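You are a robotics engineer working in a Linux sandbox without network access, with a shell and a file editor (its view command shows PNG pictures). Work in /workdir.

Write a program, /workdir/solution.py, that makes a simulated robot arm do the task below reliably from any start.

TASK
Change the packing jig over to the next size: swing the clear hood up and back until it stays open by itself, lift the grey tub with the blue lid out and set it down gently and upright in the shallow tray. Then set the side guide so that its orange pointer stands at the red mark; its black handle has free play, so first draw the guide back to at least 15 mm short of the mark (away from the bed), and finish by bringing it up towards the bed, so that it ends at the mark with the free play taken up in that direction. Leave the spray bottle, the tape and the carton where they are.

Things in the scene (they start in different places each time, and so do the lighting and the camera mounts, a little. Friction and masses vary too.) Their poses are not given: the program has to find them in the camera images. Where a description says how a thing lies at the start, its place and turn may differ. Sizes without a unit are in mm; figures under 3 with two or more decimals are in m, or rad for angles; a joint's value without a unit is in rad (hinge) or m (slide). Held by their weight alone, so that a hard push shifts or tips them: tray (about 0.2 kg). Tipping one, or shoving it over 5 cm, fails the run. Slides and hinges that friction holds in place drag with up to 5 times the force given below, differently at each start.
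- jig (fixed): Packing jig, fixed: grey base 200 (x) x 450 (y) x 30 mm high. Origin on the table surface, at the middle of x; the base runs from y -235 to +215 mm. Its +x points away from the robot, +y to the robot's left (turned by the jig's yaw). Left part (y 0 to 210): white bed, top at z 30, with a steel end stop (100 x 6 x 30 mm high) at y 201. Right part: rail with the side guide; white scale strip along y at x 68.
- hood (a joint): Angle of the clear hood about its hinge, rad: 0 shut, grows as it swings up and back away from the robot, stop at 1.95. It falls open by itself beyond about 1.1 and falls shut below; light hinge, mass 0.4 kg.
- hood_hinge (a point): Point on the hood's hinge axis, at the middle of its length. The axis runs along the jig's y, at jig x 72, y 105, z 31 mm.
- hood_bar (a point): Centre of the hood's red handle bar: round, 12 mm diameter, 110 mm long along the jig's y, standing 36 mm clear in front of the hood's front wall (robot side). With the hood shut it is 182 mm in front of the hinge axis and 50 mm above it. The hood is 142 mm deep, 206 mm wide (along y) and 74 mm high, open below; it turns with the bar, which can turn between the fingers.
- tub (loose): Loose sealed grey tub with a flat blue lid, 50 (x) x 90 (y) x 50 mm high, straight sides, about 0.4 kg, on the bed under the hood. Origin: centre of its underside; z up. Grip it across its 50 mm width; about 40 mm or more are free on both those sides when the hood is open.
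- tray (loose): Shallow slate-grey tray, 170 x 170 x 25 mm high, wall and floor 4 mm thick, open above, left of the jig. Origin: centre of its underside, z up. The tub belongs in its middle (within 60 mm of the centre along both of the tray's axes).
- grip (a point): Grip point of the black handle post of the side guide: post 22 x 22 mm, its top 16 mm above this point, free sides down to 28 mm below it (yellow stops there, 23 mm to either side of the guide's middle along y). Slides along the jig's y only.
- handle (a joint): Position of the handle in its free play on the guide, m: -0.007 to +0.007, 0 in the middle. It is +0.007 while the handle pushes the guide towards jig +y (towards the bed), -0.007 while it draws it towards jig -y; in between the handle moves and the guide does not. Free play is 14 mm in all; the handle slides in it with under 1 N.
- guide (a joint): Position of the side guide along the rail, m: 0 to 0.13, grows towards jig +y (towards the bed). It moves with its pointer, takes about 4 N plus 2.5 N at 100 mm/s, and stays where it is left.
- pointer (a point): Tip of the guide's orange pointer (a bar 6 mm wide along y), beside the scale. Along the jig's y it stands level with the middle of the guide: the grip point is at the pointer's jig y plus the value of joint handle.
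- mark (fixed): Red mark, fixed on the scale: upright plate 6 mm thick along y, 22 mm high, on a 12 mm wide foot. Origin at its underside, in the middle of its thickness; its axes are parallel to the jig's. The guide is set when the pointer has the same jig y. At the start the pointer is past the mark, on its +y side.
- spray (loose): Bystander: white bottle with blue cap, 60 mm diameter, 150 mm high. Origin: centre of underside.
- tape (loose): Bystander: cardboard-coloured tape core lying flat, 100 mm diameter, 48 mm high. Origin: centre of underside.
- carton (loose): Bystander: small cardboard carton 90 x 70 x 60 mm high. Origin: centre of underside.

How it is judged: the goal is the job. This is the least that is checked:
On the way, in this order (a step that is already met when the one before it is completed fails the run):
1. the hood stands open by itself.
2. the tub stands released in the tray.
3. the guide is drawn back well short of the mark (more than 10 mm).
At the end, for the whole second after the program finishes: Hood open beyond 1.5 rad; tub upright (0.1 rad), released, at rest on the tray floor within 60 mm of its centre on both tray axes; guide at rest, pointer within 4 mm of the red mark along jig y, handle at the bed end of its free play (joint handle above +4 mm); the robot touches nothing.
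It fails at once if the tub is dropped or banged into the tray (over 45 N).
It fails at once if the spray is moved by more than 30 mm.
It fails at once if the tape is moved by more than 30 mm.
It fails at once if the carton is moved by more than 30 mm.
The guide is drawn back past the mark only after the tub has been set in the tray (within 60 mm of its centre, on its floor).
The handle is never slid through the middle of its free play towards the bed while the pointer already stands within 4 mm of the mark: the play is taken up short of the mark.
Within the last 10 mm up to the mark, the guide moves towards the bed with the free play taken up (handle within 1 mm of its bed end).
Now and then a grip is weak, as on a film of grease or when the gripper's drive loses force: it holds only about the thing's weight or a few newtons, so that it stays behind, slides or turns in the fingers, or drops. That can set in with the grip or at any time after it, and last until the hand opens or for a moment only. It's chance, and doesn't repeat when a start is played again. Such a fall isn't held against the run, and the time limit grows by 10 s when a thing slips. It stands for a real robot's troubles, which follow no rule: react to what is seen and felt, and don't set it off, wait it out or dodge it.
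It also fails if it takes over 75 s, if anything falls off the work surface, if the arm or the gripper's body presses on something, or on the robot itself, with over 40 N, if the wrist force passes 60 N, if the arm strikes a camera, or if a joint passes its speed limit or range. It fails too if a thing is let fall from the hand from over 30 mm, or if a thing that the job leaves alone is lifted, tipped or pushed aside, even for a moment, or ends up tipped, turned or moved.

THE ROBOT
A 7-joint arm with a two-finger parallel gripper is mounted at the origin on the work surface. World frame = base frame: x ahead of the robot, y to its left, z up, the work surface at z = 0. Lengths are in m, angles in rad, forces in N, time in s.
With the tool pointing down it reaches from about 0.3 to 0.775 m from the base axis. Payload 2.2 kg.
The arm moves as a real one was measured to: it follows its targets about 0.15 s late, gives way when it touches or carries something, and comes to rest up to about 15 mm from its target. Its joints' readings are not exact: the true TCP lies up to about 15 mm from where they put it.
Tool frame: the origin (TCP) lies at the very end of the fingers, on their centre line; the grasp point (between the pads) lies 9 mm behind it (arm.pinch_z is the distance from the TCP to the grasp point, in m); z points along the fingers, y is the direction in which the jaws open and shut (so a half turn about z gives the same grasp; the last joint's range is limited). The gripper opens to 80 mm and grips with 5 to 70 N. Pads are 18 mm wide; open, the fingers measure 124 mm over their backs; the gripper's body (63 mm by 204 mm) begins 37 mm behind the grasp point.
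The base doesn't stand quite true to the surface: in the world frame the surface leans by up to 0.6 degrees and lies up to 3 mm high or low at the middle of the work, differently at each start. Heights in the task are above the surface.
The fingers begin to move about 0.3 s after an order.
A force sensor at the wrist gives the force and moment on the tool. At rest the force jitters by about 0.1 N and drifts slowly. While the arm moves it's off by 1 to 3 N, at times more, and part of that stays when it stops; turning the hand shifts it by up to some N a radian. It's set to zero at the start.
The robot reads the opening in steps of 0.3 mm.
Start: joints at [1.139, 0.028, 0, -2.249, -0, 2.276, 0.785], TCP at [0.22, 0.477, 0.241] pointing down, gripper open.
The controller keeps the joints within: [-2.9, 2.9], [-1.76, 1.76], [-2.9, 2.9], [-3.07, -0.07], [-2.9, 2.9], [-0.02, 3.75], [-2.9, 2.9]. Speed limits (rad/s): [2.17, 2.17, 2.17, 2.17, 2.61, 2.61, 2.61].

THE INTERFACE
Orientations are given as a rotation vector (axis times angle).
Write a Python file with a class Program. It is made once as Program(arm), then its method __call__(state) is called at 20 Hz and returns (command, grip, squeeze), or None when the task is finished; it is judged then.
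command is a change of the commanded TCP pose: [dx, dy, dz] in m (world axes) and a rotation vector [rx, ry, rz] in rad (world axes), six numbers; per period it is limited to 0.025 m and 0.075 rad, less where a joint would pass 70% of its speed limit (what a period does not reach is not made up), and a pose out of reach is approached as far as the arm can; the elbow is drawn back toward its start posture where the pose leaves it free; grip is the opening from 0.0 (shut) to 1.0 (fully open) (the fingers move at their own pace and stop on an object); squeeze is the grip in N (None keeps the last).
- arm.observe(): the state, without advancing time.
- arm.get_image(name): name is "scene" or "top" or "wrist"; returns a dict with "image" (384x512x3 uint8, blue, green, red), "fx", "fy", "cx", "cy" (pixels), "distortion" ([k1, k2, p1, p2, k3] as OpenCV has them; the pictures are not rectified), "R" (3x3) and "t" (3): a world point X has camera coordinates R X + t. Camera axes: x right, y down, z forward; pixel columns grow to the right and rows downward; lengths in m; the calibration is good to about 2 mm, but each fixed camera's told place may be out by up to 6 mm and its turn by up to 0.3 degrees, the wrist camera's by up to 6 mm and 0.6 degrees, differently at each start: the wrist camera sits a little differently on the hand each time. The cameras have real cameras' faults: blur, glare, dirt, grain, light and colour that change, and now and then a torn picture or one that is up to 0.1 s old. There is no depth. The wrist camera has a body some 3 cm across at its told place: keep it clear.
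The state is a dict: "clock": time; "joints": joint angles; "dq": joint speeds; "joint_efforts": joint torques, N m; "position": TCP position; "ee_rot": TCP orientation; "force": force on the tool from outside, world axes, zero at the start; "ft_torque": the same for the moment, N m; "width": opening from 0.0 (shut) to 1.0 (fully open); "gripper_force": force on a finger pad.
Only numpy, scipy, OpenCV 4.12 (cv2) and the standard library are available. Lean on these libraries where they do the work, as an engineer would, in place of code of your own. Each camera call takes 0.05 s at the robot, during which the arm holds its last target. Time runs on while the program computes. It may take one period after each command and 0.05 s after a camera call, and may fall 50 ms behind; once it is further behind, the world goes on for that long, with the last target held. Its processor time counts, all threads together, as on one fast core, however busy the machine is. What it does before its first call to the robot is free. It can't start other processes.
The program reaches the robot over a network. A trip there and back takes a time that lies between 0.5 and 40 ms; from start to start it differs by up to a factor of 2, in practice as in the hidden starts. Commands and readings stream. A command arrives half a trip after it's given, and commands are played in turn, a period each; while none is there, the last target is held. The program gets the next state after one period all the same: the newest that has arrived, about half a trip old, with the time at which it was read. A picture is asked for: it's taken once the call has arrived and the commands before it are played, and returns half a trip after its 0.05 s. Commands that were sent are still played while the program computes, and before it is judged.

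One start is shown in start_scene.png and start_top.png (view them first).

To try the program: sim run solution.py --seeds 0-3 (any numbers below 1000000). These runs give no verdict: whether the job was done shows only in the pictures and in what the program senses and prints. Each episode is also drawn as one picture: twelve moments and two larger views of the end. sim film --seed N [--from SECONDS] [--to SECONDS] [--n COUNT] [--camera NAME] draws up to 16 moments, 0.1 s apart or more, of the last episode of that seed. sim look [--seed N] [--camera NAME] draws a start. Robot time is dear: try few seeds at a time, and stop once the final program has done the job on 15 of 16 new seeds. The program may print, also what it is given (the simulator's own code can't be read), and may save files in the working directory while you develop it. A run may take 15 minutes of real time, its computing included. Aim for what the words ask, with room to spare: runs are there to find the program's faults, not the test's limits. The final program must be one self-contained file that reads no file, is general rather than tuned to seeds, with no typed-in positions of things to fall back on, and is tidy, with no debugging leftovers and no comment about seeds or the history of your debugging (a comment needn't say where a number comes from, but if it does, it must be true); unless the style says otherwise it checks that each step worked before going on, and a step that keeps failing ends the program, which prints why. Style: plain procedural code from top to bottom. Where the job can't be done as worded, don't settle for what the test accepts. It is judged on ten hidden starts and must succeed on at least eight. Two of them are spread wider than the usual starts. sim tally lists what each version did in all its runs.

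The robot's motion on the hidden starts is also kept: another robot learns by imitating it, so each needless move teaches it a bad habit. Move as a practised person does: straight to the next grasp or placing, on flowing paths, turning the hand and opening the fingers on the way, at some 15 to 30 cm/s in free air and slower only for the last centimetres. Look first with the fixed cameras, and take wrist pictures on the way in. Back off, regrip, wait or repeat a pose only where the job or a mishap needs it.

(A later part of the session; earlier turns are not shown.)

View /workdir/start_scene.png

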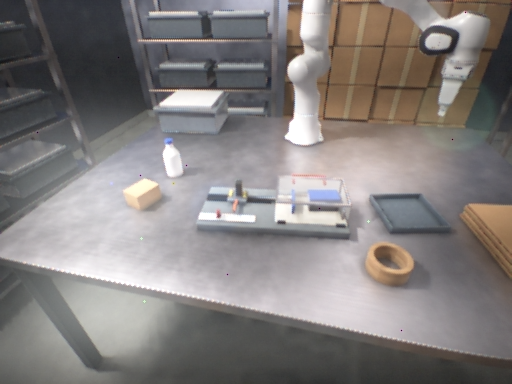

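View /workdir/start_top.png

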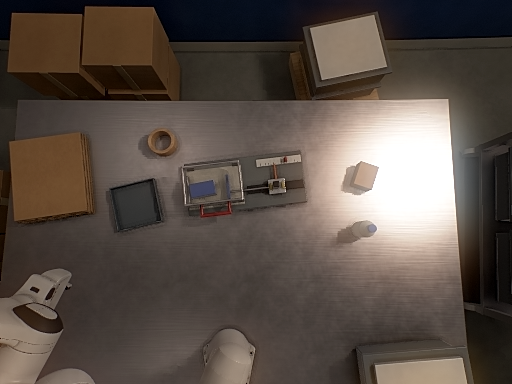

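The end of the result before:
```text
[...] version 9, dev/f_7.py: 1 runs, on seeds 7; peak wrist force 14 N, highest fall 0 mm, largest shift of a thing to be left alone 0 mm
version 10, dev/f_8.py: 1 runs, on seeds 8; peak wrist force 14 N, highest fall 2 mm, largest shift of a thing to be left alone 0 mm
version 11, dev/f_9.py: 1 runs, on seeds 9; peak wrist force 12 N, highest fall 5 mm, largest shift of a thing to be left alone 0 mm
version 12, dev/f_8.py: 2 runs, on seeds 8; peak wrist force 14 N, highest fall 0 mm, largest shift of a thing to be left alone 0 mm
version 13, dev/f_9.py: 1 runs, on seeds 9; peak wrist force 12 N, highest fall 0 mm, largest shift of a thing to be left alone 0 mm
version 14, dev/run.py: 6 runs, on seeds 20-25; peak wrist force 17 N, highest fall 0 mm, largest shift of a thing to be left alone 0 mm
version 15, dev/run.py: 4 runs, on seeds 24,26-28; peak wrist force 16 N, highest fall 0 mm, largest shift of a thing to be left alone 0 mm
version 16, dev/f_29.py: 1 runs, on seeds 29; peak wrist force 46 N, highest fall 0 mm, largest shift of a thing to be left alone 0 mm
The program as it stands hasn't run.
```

```bash
cd /workdir && cat dev/show.py; ls -t data | head -8; f=data/$(ls -t data | head -1); python3 - <<EOF
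import pickle,numpy as np
np.set_printoptions(precision=1,suppress=True,linewidth=200)
L=pickle.load(open("$f","rb"))
for e in L['events']:
    if e[1]=='measure_guide': print('%.2f'%L['pics'][e[0]][0], e[3]*1e3)
T=L['ticks']
for s,p,r,tr,op,ta in T:
    if op==0 and abs(s['width']*.08-.022)<.004: print('%.2f'%s['clock'], s['position']*1e3, (p+tr[:3]-s['position'])*1e3, s['force']-ta, '%.1f'%(s['width']*80))
EOF
```

```text
import sys; from u import *
np.set_printoptions(precision=1,suppress=True,linewidth=220)
L=pickle.load(open(sys.argv[1],'rb')); t0,t1,k=[float(x) for x in sys.argv[2:5]]
for st,p,r,tr,op,tare in L['ticks'][::int(k)]:
    if t0<=st['clock']<=t1: print('%5.2f'%st['clock'],'plan',p*1e3,'err',(st['position']-p)*1e3,'rot',((Rot.from_rotvec(st['ee_rot'])*Rot.from_rotvec(r).inv()).as_rotvec()*1e3).round().astype(int),'trim',tr[:3]*1e3,'F',st['force']-tare,'w %.1f/%.0f g%.0f'%(st['width']*80,op*1e3,st['gripper_force']))
r_1799216876892.pkl
r_1799216841715.pkl
r_1799216841497.pkl
r_1799216841314.pkl
r_1799216840171.pkl
r_1799216693431.pkl
r_1799216687469.pkl
r_1799216666919.pkl
19.65 [ 559.1 -292.5    9.4  -63.8   85.2]
23.54 [ 558.3 -290.2    9.4  -69.2   83.8]
31.98 [ 558.1 -289.4   10.8  -80.   -26.4]
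35.17 [ 558.9 -287.9   11.4  -78.9  -14.2]
36.17 [ 558.8 -288.1   11.4  -79.     0.7]
37.48 [ 558.  -289.2   10.7  -78.8    1.1]
4.30 [472.6   7.3  89. ] [-3.5 -0.7  5.6] [-0.   0.2  0.2] 22.6
7.66 [465.8   6.4  81.2] [ 5.4  1.6 -3.1] [-0.2  0.1  0. ] 22.6
21.04 [ 532.3 -204.7   83.6] [ 4.5 -2.1 -1.5] [ 0.9 -0.2 -0.4] 22.6
21.09 [ 532.9 -204.7   83.6] [ 3.9 -2.2 -1.6] [-3.8  0.9  5.7] 21.9
21.14 [ 532.8 -205.    83.6] [ 3.9 -2.8 -1.5] [-2.4  0.5  3.6] 21.9
21.19 [ 532.8 -205.2   83.6] [ 3.8 -4.3 -1.5] [-2.   0.4  3.5] 21.9
21.24 [ 532.8 -205.3   83.6] [ 3.6 -6.9 -1.4] [-2.3  0.5  4.3] 21.9
21.29 [ 532.8 -205.3   83.6] [  3.4 -10.3  -1.2] [-3.   0.6  4.9] 21.9
21.34 [ 532.8 -205.5   83.6] [  3.1 -14.1  -1.2] [-2.7  0.8  3.9] 21.9
21.39 [ 532.7 -206.2   83.7] [  3.  -17.4  -1.2] [-0.3  0.5  0.2] 21.9
21.44 [ 532.6 -207.3   83.7] [  2.8 -20.3  -1.3] [0.  0.9 0.2] 21.9
21.49 [ 532.4 -209.5   83.7] [  2.7 -22.1  -1.3] [ 0.1  0.7 -0.2] 21.9
21.54 [ 532.2 -212.7   83.8] [  2.6 -22.9  -1.3] [-0.1  0.9  0.3] 21.9
21.59 [ 531.9 -216.8   83.8] [  2.7 -22.8  -1.4] [ 1.6  5.4 -0. ] 21.9
21.64 [ 531.9 -219.4   83.6] [  2.5 -24.2  -1.2] [-1.3  6.7  1.8] 21.9
21.69 [ 531.8 -220.9   83.4] [  2.3 -26.7  -0.9] [-1.2  7.6  1.1] 21.9
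21.74 [ 531.6 -222.7   83.2] [  2.2 -28.9  -0.8] [-0.7  7.   0.2] 21.9
21.79 [ 531.5 -225.3   83.1] [  2.1 -30.2  -0.6] [-0.8  7.2  0.1] 21.9
21.84 [ 531.3 -229.1   82.9] [  2.1 -30.5  -0.5] [-0.2  7.2 -0.1] 21.3
25.48 [ 532.6 -205.3   82.4] [1.  0.4 0.8] [0.1 0.1 0.1] 22.6
25.53 [ 532.6 -205.3   82.4] [1.1 0.6 0.9] [-3.4  0.5  3.8] 21.3
25.58 [ 532.6 -205.3   82.4] [ 1.  -0.3  0.9] [-3.2  1.3  3.6] 21.3
25.63 [ 532.6 -205.4   82.4] [ 0.8 -2.   1. ] [-3.3  1.6  4. ] 21.3
25.68 [ 532.6 -205.4   82.4] [ 0.5 -4.6  1.1] [-3.2  1.3  4. ] 21.3
25.73 [ 532.6 -205.4   82.4] [ 0.3 -8.1  1.2] [-3.   1.6  4. ] 21.3
25.78 [ 532.6 -205.4   82.4] [ -0.1 -12.1   1.3] [-3.   1.9  4. ] 21.3
25.83 [ 532.6 -205.4   82.4] [ -0.4 -16.1   1.4] [-3.4  2.1  4. ] 21.3
25.88 [ 532.5 -205.5   82.4] [ -0.7 -19.9   1.4] [-2.9  4.2  4.1] 21.3
25.93 [ 532.5 -205.7   82.4] [ -0.9 -23.7   1.5] [-2.1  7.2  4. ] 21.3
25.98 [ 532.5 -205.9   82.4] [ -1.2 -27.5   1.6] [-1.4  8.8  3.6] 21.3
26.03 [ 532.4 -206.7   82.5] [ -1.3 -30.7   1.5] [0.5 9.  0.1] 21.3
26.08 [ 532.2 -208.4   82.6] [ -1.4 -33.    1.4] [ 3.5  9.3 -2.2] 21.3
26.13 [ 532.  -210.7   82.6] [ -1.4 -34.7   1.4] [ 5.1  9.4 -3.1] 21.3
26.18 [ 531.8 -213.7   82.6] [ -1.3 -35.7   1.3] [ 5.5  9.5 -3. ] 21.3
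26.23 [ 531.5 -217.    82.7] [ -1.2 -36.4   1.2] [ 5.9  9.  -3.1] 21.3
26.28 [ 531.3 -220.9   82.7] [ -1.1 -36.5   1.1] [ 4.7 10.  -2.2] 21.3
26.33 [ 531.  -225.    82.8] [ -1.  -36.4   1.1] [ 4.8 10.  -2.4] 21.3
26.38 [ 530.7 -229.2   82.9] [ -0.9 -36.2   1. ] [ 4.5 10.1 -1.3] 21.3
26.43 [ 530.4 -233.4   82.9] [ -0.8 -36.    1. ] [ 4.6 10.2 -1. ] 21.3
26.48 [ 530.1 -237.6   83. ] [ -0.7 -35.8   0.9] [ 4.   9.8 -1.2] 21.3
26.53 [ 529.8 -241.7   83. ] [ -0.7 -35.7   0.8] [ 3.5  9.9 -0.9] 21.3
26.58 [ 529.5 -245.7   83.1] [ -0.7 -35.6   0.8] [ 2.9  9.6 -0.8] 21.3
26.63 [ 529.2 -249.7   83.2] [ -0.7 -35.6   0.7] [ 3.2  9.8 -0.1] 21.3
26.68 [ 529.  -253.7   83.3] [ -0.8 -35.6   0.6] [ 3.1  9.8 -1.7] 21.3
26.73 [ 528.7 -257.8   83.4] [ -0.8 -35.5   0.5] [ 2.4 10.6  0.4] 21.3
26.78 [ 528.4 -261.8   83.4] [ -0.7 -35.5   0.5] [2.6 9.6 0.5] 21.3
26.83 [ 528.1 -265.8   83.5] [ -0.7 -35.5   0.4] [2.3 9.7 0.2] 21.3
26.88 [ 527.9 -269.7   83.5] [ -0.7 -35.6   0.3] [3.  9.9 0.4] 21.3
26.93 [ 527.6 -273.6   83.6] [ -0.7 -35.6   0.3] [ 2.5 10.3  0.2] 21.3
26.98 [ 527.3 -277.6   83.7] [ -0.7 -35.7   0.2] [ 2.4 10.   0.6] 21.3
27.03 [ 527.  -281.5   83.7] [ -0.7 -35.7   0.1] [ 2.2 10.1  0.6] 21.3
27.08 [ 526.7 -285.5   83.8] [ -0.6 -35.8   0.1] [ 2.7 10.1  1.3] 21.3
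27.13 [ 526.4 -289.5   83.9] [ -0.6 -35.3   0. ] [2.6 9.8 1. ] 21.3
27.18 [ 526.1 -293.5   83.9] [ -0.5 -34.   -0. ] [2.8 9.6 0.9] 21.3
27.23 [ 525.8 -297.5   84. ] [ -0.4 -32.3  -0.1] [2.7 9.7 1. ] 21.3
27.28 [ 525.5 -301.5   84. ] [ -0.2 -30.1  -0.2] [2.5 9.8 1.3] 21.3
27.33 [ 525.2 -305.4   84.1] [ -0.  -27.6  -0.2] [2.8 9.6 1.5] 21.3
27.38 [ 525.  -309.    84.2] [  0.2 -25.   -0.3] [2.8 9.1 1.1] 21.3
27.43 [ 524.8 -312.1   84.2] [  0.4 -22.6  -0.3] [2.3 9.  1.2] 21.3
27.48 [ 524.6 -314.    84.2] [  0.5 -21.3  -0.1] [ 2.3 17.3  6.4] 21.3
27.53 [ 524.6 -313.9   84.2] [  0.4 -22.2  -0. ] [ 0.6 13.8  4.3] 21.3
27.58 [ 524.6 -313.9   84.3] [  0.3 -23.2  -0. ] [ 0.8 13.1  2.7] 21.3
27.63 [ 524.6 -314.    84.3] [  0.3 -24.   -0.1] [ 0.9 13.4  2.4] 21.3
27.68 [ 524.6 -314.    84.3] [  0.2 -24.9  -0.1] [ 0.8 14.1  2.3] 21.3
27.73 [ 524.6 -314.    84.3] [  0.2 -25.6  -0.1] [ 0.8 14.8  2.4] 21.3
27.78 [ 524.6 -314.1   84.3] [  0.1 -26.4  -0.1] [ 0.9 15.6  2.5] 21.3
27.83 [ 524.6 -314.1   84.3] [  0.1 -27.2  -0.1] [ 0.8 16.3  2.5] 21.3
27.88 [ 524.6 -314.2   84.3] [  0.  -27.9  -0.1] [ 0.7 17.   2.6] 21.3
27.93 [ 524.5 -314.2   84.3] [  0.  -28.7  -0.1] [ 0.7 17.8  2.6] 21.3
27.98 [ 524.5 -314.3   84.3] [ -0.1 -29.5  -0.1] [ 0.7 18.5  2.7] 21.3
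28.03 [ 524.5 -314.3   84.3] [ -0.1 -30.3  -0.1] [ 0.7 19.3  2.8] 21.3
28.08 [ 524.5 -314.4   84.3] [ -0.1 -31.   -0.1] [ 0.6 19.9  2.7] 21.3
28.13 [ 524.5 -314.4   84.3] [ -0.2 -31.8  -0. ] [ 0.5 20.8  2.9] 21.3
28.18 [ 524.5 -314.4   84.4] [ -0.2 -32.5  -0. ] [ 0.5 21.3  3. ] 21.3
28.23 [ 524.5 -314.5   84.4] [ -0.3 -33.3   0. ] [ 0.4 21.8  3. ] 21.3
28.28 [ 524.5 -314.5   84.4] [ -0.3 -34.    0. ] [ 0.4 22.4  3.1] 21.3
28.33 [ 524.5 -314.5   84.4] [ -0.4 -34.8   0.1] [ 0.4 22.9  3.1] 21.3
28.38 [ 524.5 -314.6   84.4] [ -0.4 -35.5   0.1] [ 0.2 23.6  3.2] 21.3
28.43 [ 524.5 -314.6   84.4] [ -0.5 -36.3   0.2] [ 0.2 24.5  3.3] 21.3
28.48 [ 524.5 -314.7   84.4] [ -0.5 -37.    0.2] [ 0.3 24.8  3.3] 21.3
28.53 [ 524.5 -314.7   84.4] [ -0.6 -37.7   0.2] [ 0.2 25.4  3.4] 21.3
28.58 [ 524.5 -314.7   84.4] [ -0.6 -38.4   0.3] [ 0.2 26.1  3.5] 21.3
28.63 [ 524.4 -314.8   84.4] [ -0.7 -39.2   0.4] [-0.  26.6  3.4] 21.3
28.68 [ 524.4 -314.8   84.4] [ -0.7 -39.9   0.4] [ 0.1 27.2  3.5] 21.3
28.73 [ 524.4 -314.8   84.4] [ -0.8 -40.6   0.5] [ 0.1 27.8  3.5] 21.3
28.78 [ 524.4 -314.9   84.4] [ -0.8 -41.3   0.5] [ 0.1 28.3  3.5] 21.3
28.83 [ 524.4 -314.9   84.4] [ -0.9 -42.    0.6] [ 0.1 28.7  3.4] 21.3
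28.88 [ 524.4 -314.9   84.4] [ -0.9 -42.7   0.6] [-0.1 29.3  3.5] 21.3
28.93 [ 524.4 -315.    84.4] [ -0.9 -43.4   0.7] [-0.1 29.8  3.7] 21.3
28.98 [ 524.4 -315.    84.4] [ -1.  -44.1   0.7] [-0.  30.3  3.7] 21.3
29.03 [ 524.4 -315.    84.4] [ -1.  -44.8   0.8] [ 0.  30.8  3.7] 21.3
29.08 [ 524.4 -315.1   84.4] [ -1.1 -45.5   0.9] [-0.1 31.2  3.6] 21.3
29.13 [ 524.4 -315.1   84.4] [ -1.1 -46.2   0.9] [-0.1 31.7  3.7] 21.3
29.18 [ 524.4 -315.1   84.5] [ -1.2 -46.9   1. ] [-0.2 32.3  3.7] 21.3
29.23 [ 524.4 -315.1   84.5] [ -1.2 -47.6   1.1] [-0.1 32.7  3.7] 21.3
29.28 [ 524.4 -315.2   84.5] [ -1.2 -48.2   1.2] [-0.2 33.2  3.8] 21.3
29.33 [ 524.4 -315.2   84.5] [ -1.3 -48.9   1.2] [-0.1 33.5  3.7] 21.3
29.38 [ 524.4 -315.2   84.5] [ -1.3 -49.6   1.3] [-0.1 34.   3.7] 21.3
29.43 [ 524.4 -315.3   84.5] [ -1.4 -50.2   1.3] [-0.1 34.5  3.6] 21.3
29.48 [ 524.4 -315.3   84.5] [ -1.4 -50.9   1.4] [-0.2 35.   3.8] 21.3
29.53 [ 524.4 -315.3   84.5] [ -1.5 -51.6   1.5] [-0.2 35.4  3.7] 21.3
29.58 [ 524.4 -315.4   84.5] [ -1.5 -52.2   1.6] [-0.2 35.9  3.8] 21.3
29.63 [ 524.3 -315.4   84.5] [ -1.6 -52.9   1.6] [-0.3 36.4  4. ] 21.3
29.68 [ 524.3 -315.4   84.5] [ -1.7 -53.5   1.7] [-0.3 36.8  3.8] 21.3
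29.73 [ 524.4 -315.4   84.5] [ -1.7 -54.2   1.8] [-0.2 37.3  3.9] 21.3
29.78 [ 524.3 -315.5   84.5] [ -1.8 -54.8   1.9] [-0.2 37.7  3.9] 21.3
29.83 [ 524.3 -315.5   84.5] [ -1.9 -55.5   1.9] [-0.3 38.2  4. ] 21.3
29.88 [ 524.3 -315.5   84.5] [ -1.9 -56.1   2. ] [-0.3 38.7  3.9] 21.3
29.93 [ 524.3 -315.6   84.5] [ -2.  -56.7   2.1] [-0.3 39.1  3.8] 21.3
29.98 [ 524.3 -315.6   84.5] [ -2.1 -57.4   2.2] [-0.4 39.6  3.8] 21.3
30.03 [ 524.3 -315.6   84.6] [ -2.2 -58.    2.2] [-0.3 40.   3.8] 21.3
30.08 [ 524.3 -315.6   84.6] [ -2.2 -58.6   2.3] [-0.2 40.3  3.7] 21.3
30.13 [ 524.3 -315.7   84.6] [ -2.3 -59.2   2.4] [-0.2 40.8  3.8] 21.3
30.18 [ 524.3 -315.7   84.6] [ -2.4 -59.8   2.5] [-0.2 41.4  3.8] 21.3
30.23 [ 524.3 -315.7   84.6] [ -2.4 -60.5   2.5] [-0.2 41.7  3.9] 21.3
30.28 [ 524.3 -315.8   84.6] [ -2.5 -61.1   2.6] [-0.2 42.4  3.9] 21.3
30.33 [ 524.3 -315.8   84.6] [ -2.6 -61.7   2.7] [-0.1 42.8  3.8] 21.3
30.38 [ 524.3 -315.8   84.6] [ -2.7 -62.2   2.8] [-0.2 43.4  3.9] 21.3
30.43 [ 524.3 -315.9   84.6] [ -2.8 -62.9   2.9] [-0.2 43.7  3.9] 21.3
30.48 [ 524.3 -315.9   84.6] [ -2.8 -63.4   2.9] [-0.3 44.1  3.8] 21.3
30.53 [ 524.3 -315.9   84.6] [ -2.9 -64.    3. ] [-0.1 44.6  3.9] 21.3
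33.58 [ 524.1 -313.1   86.3] [ 2.6 -3.8 -2.8] [ 6.2 -0.5 -3.7] 22.6
33.62 [ 524.9 -313.2   86.2] [ 1.7 -3.7 -3. ] [-3.1  4.5  4.5] 21.3
33.67 [ 524.9 -313.3   86.2] [ 1.7 -2.7 -2.8] [-3.3  4.1  6.2] 21.3
33.73 [ 524.9 -313.3   86.2] [ 1.8 -1.  -2.5] [-3.1  4.4  6.3] 21.3
33.77 [ 524.9 -313.3   86.2] [ 2.   1.7 -2.3] [-3.2  4.4  6. ] 21.3
33.83 [ 524.9 -313.3   86.2] [ 2.2  5.1 -2.1] [-3.2  4.3  6.2] 21.3
33.88 [ 524.9 -313.2   86.2] [ 2.3  8.6 -1.9] [-3.5  3.5  6.2] 21.3
33.92 [ 525.  -313.2   86.2] [ 2.5 12.  -1.7] [-4.4  2.3  6.3] 21.3
33.98 [ 525.  -313.1   86.2] [ 2.5 14.9 -1.4] [-4.8  0.4  6. ] 21.3
34.02 [ 525.  -312.9   86.2] [ 2.5 17.7 -1.1] [-5.8 -0.5  7.5] 21.3
34.08 [ 525.1 -312.1   86.2] [ 2.4 19.9 -0.7] [-6.9 -0.6  8.6] 21.3
34.12 [ 525.2 -310.5   86.1] [ 2.2 21.  -0.3] [-6.9 -0.5  8.7] 21.3
34.17 [ 525.4 -308.    86.1] [ 2.  20.9  0.1] [-6.6 -0.9  8.1] 21.3
34.23 [ 525.6 -305.1   86.1] [ 1.8 19.8  0.4] [-6.7 -0.3  7.4] 21.3
34.27 [ 525.8 -301.9   86. ] [ 1.4 18.1  0.7] [-6.2 -0.3  6.4] 21.3
34.33 [ 526.  -298.7   86. ] [ 1.1 16.   0.7] [-6.3 -6.8  2.7] 21.3
34.38 [ 526.1 -297.4   85.9] [ 1.1 15.8  0.8] [-4.3 -6.7  3.2] 21.3
34.42 [ 526.1 -297.3   85.9] [ 1.1 17.   0.9] [-4.5 -6.3  3.7] 21.3
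34.48 [ 526.1 -297.3   85.9] [ 1.1 18.4  1. ] [-3.9 -6.6  3.3] 21.3
34.52 [ 526.1 -297.2   85.9] [ 1.2 19.7  1. ] [-3.8 -7.8  3.2] 21.3
34.58 [ 526.1 -297.1   85.9] [ 1.2 20.9  1. ] [-3.8 -8.1  3.1] 21.3
34.62 [ 526.1 -296.8   85.9] [ 1.3 21.8  1.1] [-4.  -8.4  3.4] 21.3
34.67 [ 526.2 -296.1   85.9] [ 1.2 22.1  1.1] [-4.  -8.6  3. ] 21.3
34.73 [ 526.3 -295.    85.9] [ 1.2 22.   1.2] [-3.9 -8.7  3. ] 21.3
34.77 [ 526.3 -293.7   85.9] [ 1.1 21.5  1.2] [-3.7 -8.2  2.8] 21.3
34.83 [ 526.4 -292.4   85.8] [ 1.1 20.8  1.2] [-3.7 -8.7  2.5] 21.3
34.88 [ 526.5 -291.    85.8] [ 1.  19.9  1.3] [-3.6 -8.4  2.4] 21.3
34.92 [ 526.6 -289.8   85.8] [ 0.9 19.   1.3] [-3.7 -8.5  2.3] 21.3
34.98 [ 526.7 -288.8   85.8] [ 0.8 18.2  1.3] [-3.6 -8.5  2. ] 21.3
35.02 [ 526.7 -288.    85.8] [ 0.8 17.5  1.3] [-3.3 -8.2  2.4] 21.3
35.08 [ 526.8 -287.4   85.8] [ 0.7 17.   1.3] [-3.3 -8.1  2.5] 21.3
35.12 [ 526.8 -287.    85.8] [ 0.7 16.6  1.3] [-3.1 -8.   2.2] 21.3
35.17 [ 526.8 -286.7   85.8] [ 0.8 17.3  1.3] [-3.3 -7.9  2.2] 21.3
35.33 [ 526.8 -286.6   85.8] [ 0.9 18.4  1.3] [-2.9 -7.9  2.1] 21.3
35.38 [ 526.8 -286.6   85.7] [ 1.  19.6  1.3] [-3.  -7.8  2. ] 21.3
35.42 [ 526.8 -286.6   85.8] [ 1.  20.9  1.3] [-3.  -8.   2.1] 21.3
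35.48 [ 526.8 -286.4   85.7] [ 1.1 22.   1.3] [-3.1 -8.3  2.3] 21.3
35.52 [ 526.9 -286.    85.7] [ 1.2 22.8  1.3] [-3.1 -8.4  2.3] 21.3
35.58 [ 526.9 -285.2   85.7] [ 1.2 23.3  1.4] [-3.3 -8.7  2.5] 21.3
35.62 [ 527.  -284.2   85.7] [ 1.2 23.5  1.4] [-3.4 -8.9  2.2] 21.3
35.67 [ 527.1 -282.9   85.7] [ 1.3 23.4  1.4] [-3.2 -8.8  2.1] 21.3
35.73 [ 527.2 -281.6   85.7] [ 1.2 23.2  1.4] [-3.3 -8.7  2. ] 21.3
35.77 [ 527.3 -280.2   85.7] [ 1.2 22.7  1.4] [-3.2 -8.8  1.8] 21.3
35.83 [ 527.4 -278.8   85.6] [ 1.1 22.   1.4] [-3.6 -8.7  1.8] 21.3
35.88 [ 527.5 -277.4   85.6] [ 1.1 21.1  1.5] [-3.2 -8.4  1.9] 21.3
35.92 [ 527.6 -276.2   85.6] [ 1.  20.3  1.5] [-3.3 -8.4  1.8] 21.3
35.98 [ 527.6 -275.1   85.6] [ 1.  19.4  1.5] [-3.3 -8.2  1.5] 21.3
36.02 [ 527.7 -274.1   85.6] [ 0.9 18.7  1.5] [-3.1 -8.1  1.4] 21.3
36.08 [ 527.8 -273.3   85.5] [ 0.9 18.   1.5] [-3.1 -7.9  1.8] 21.3
36.12 [ 527.8 -272.7   85.5] [ 0.8 17.5  1.5] [-2.9 -8.1  1.4] 21.3
```

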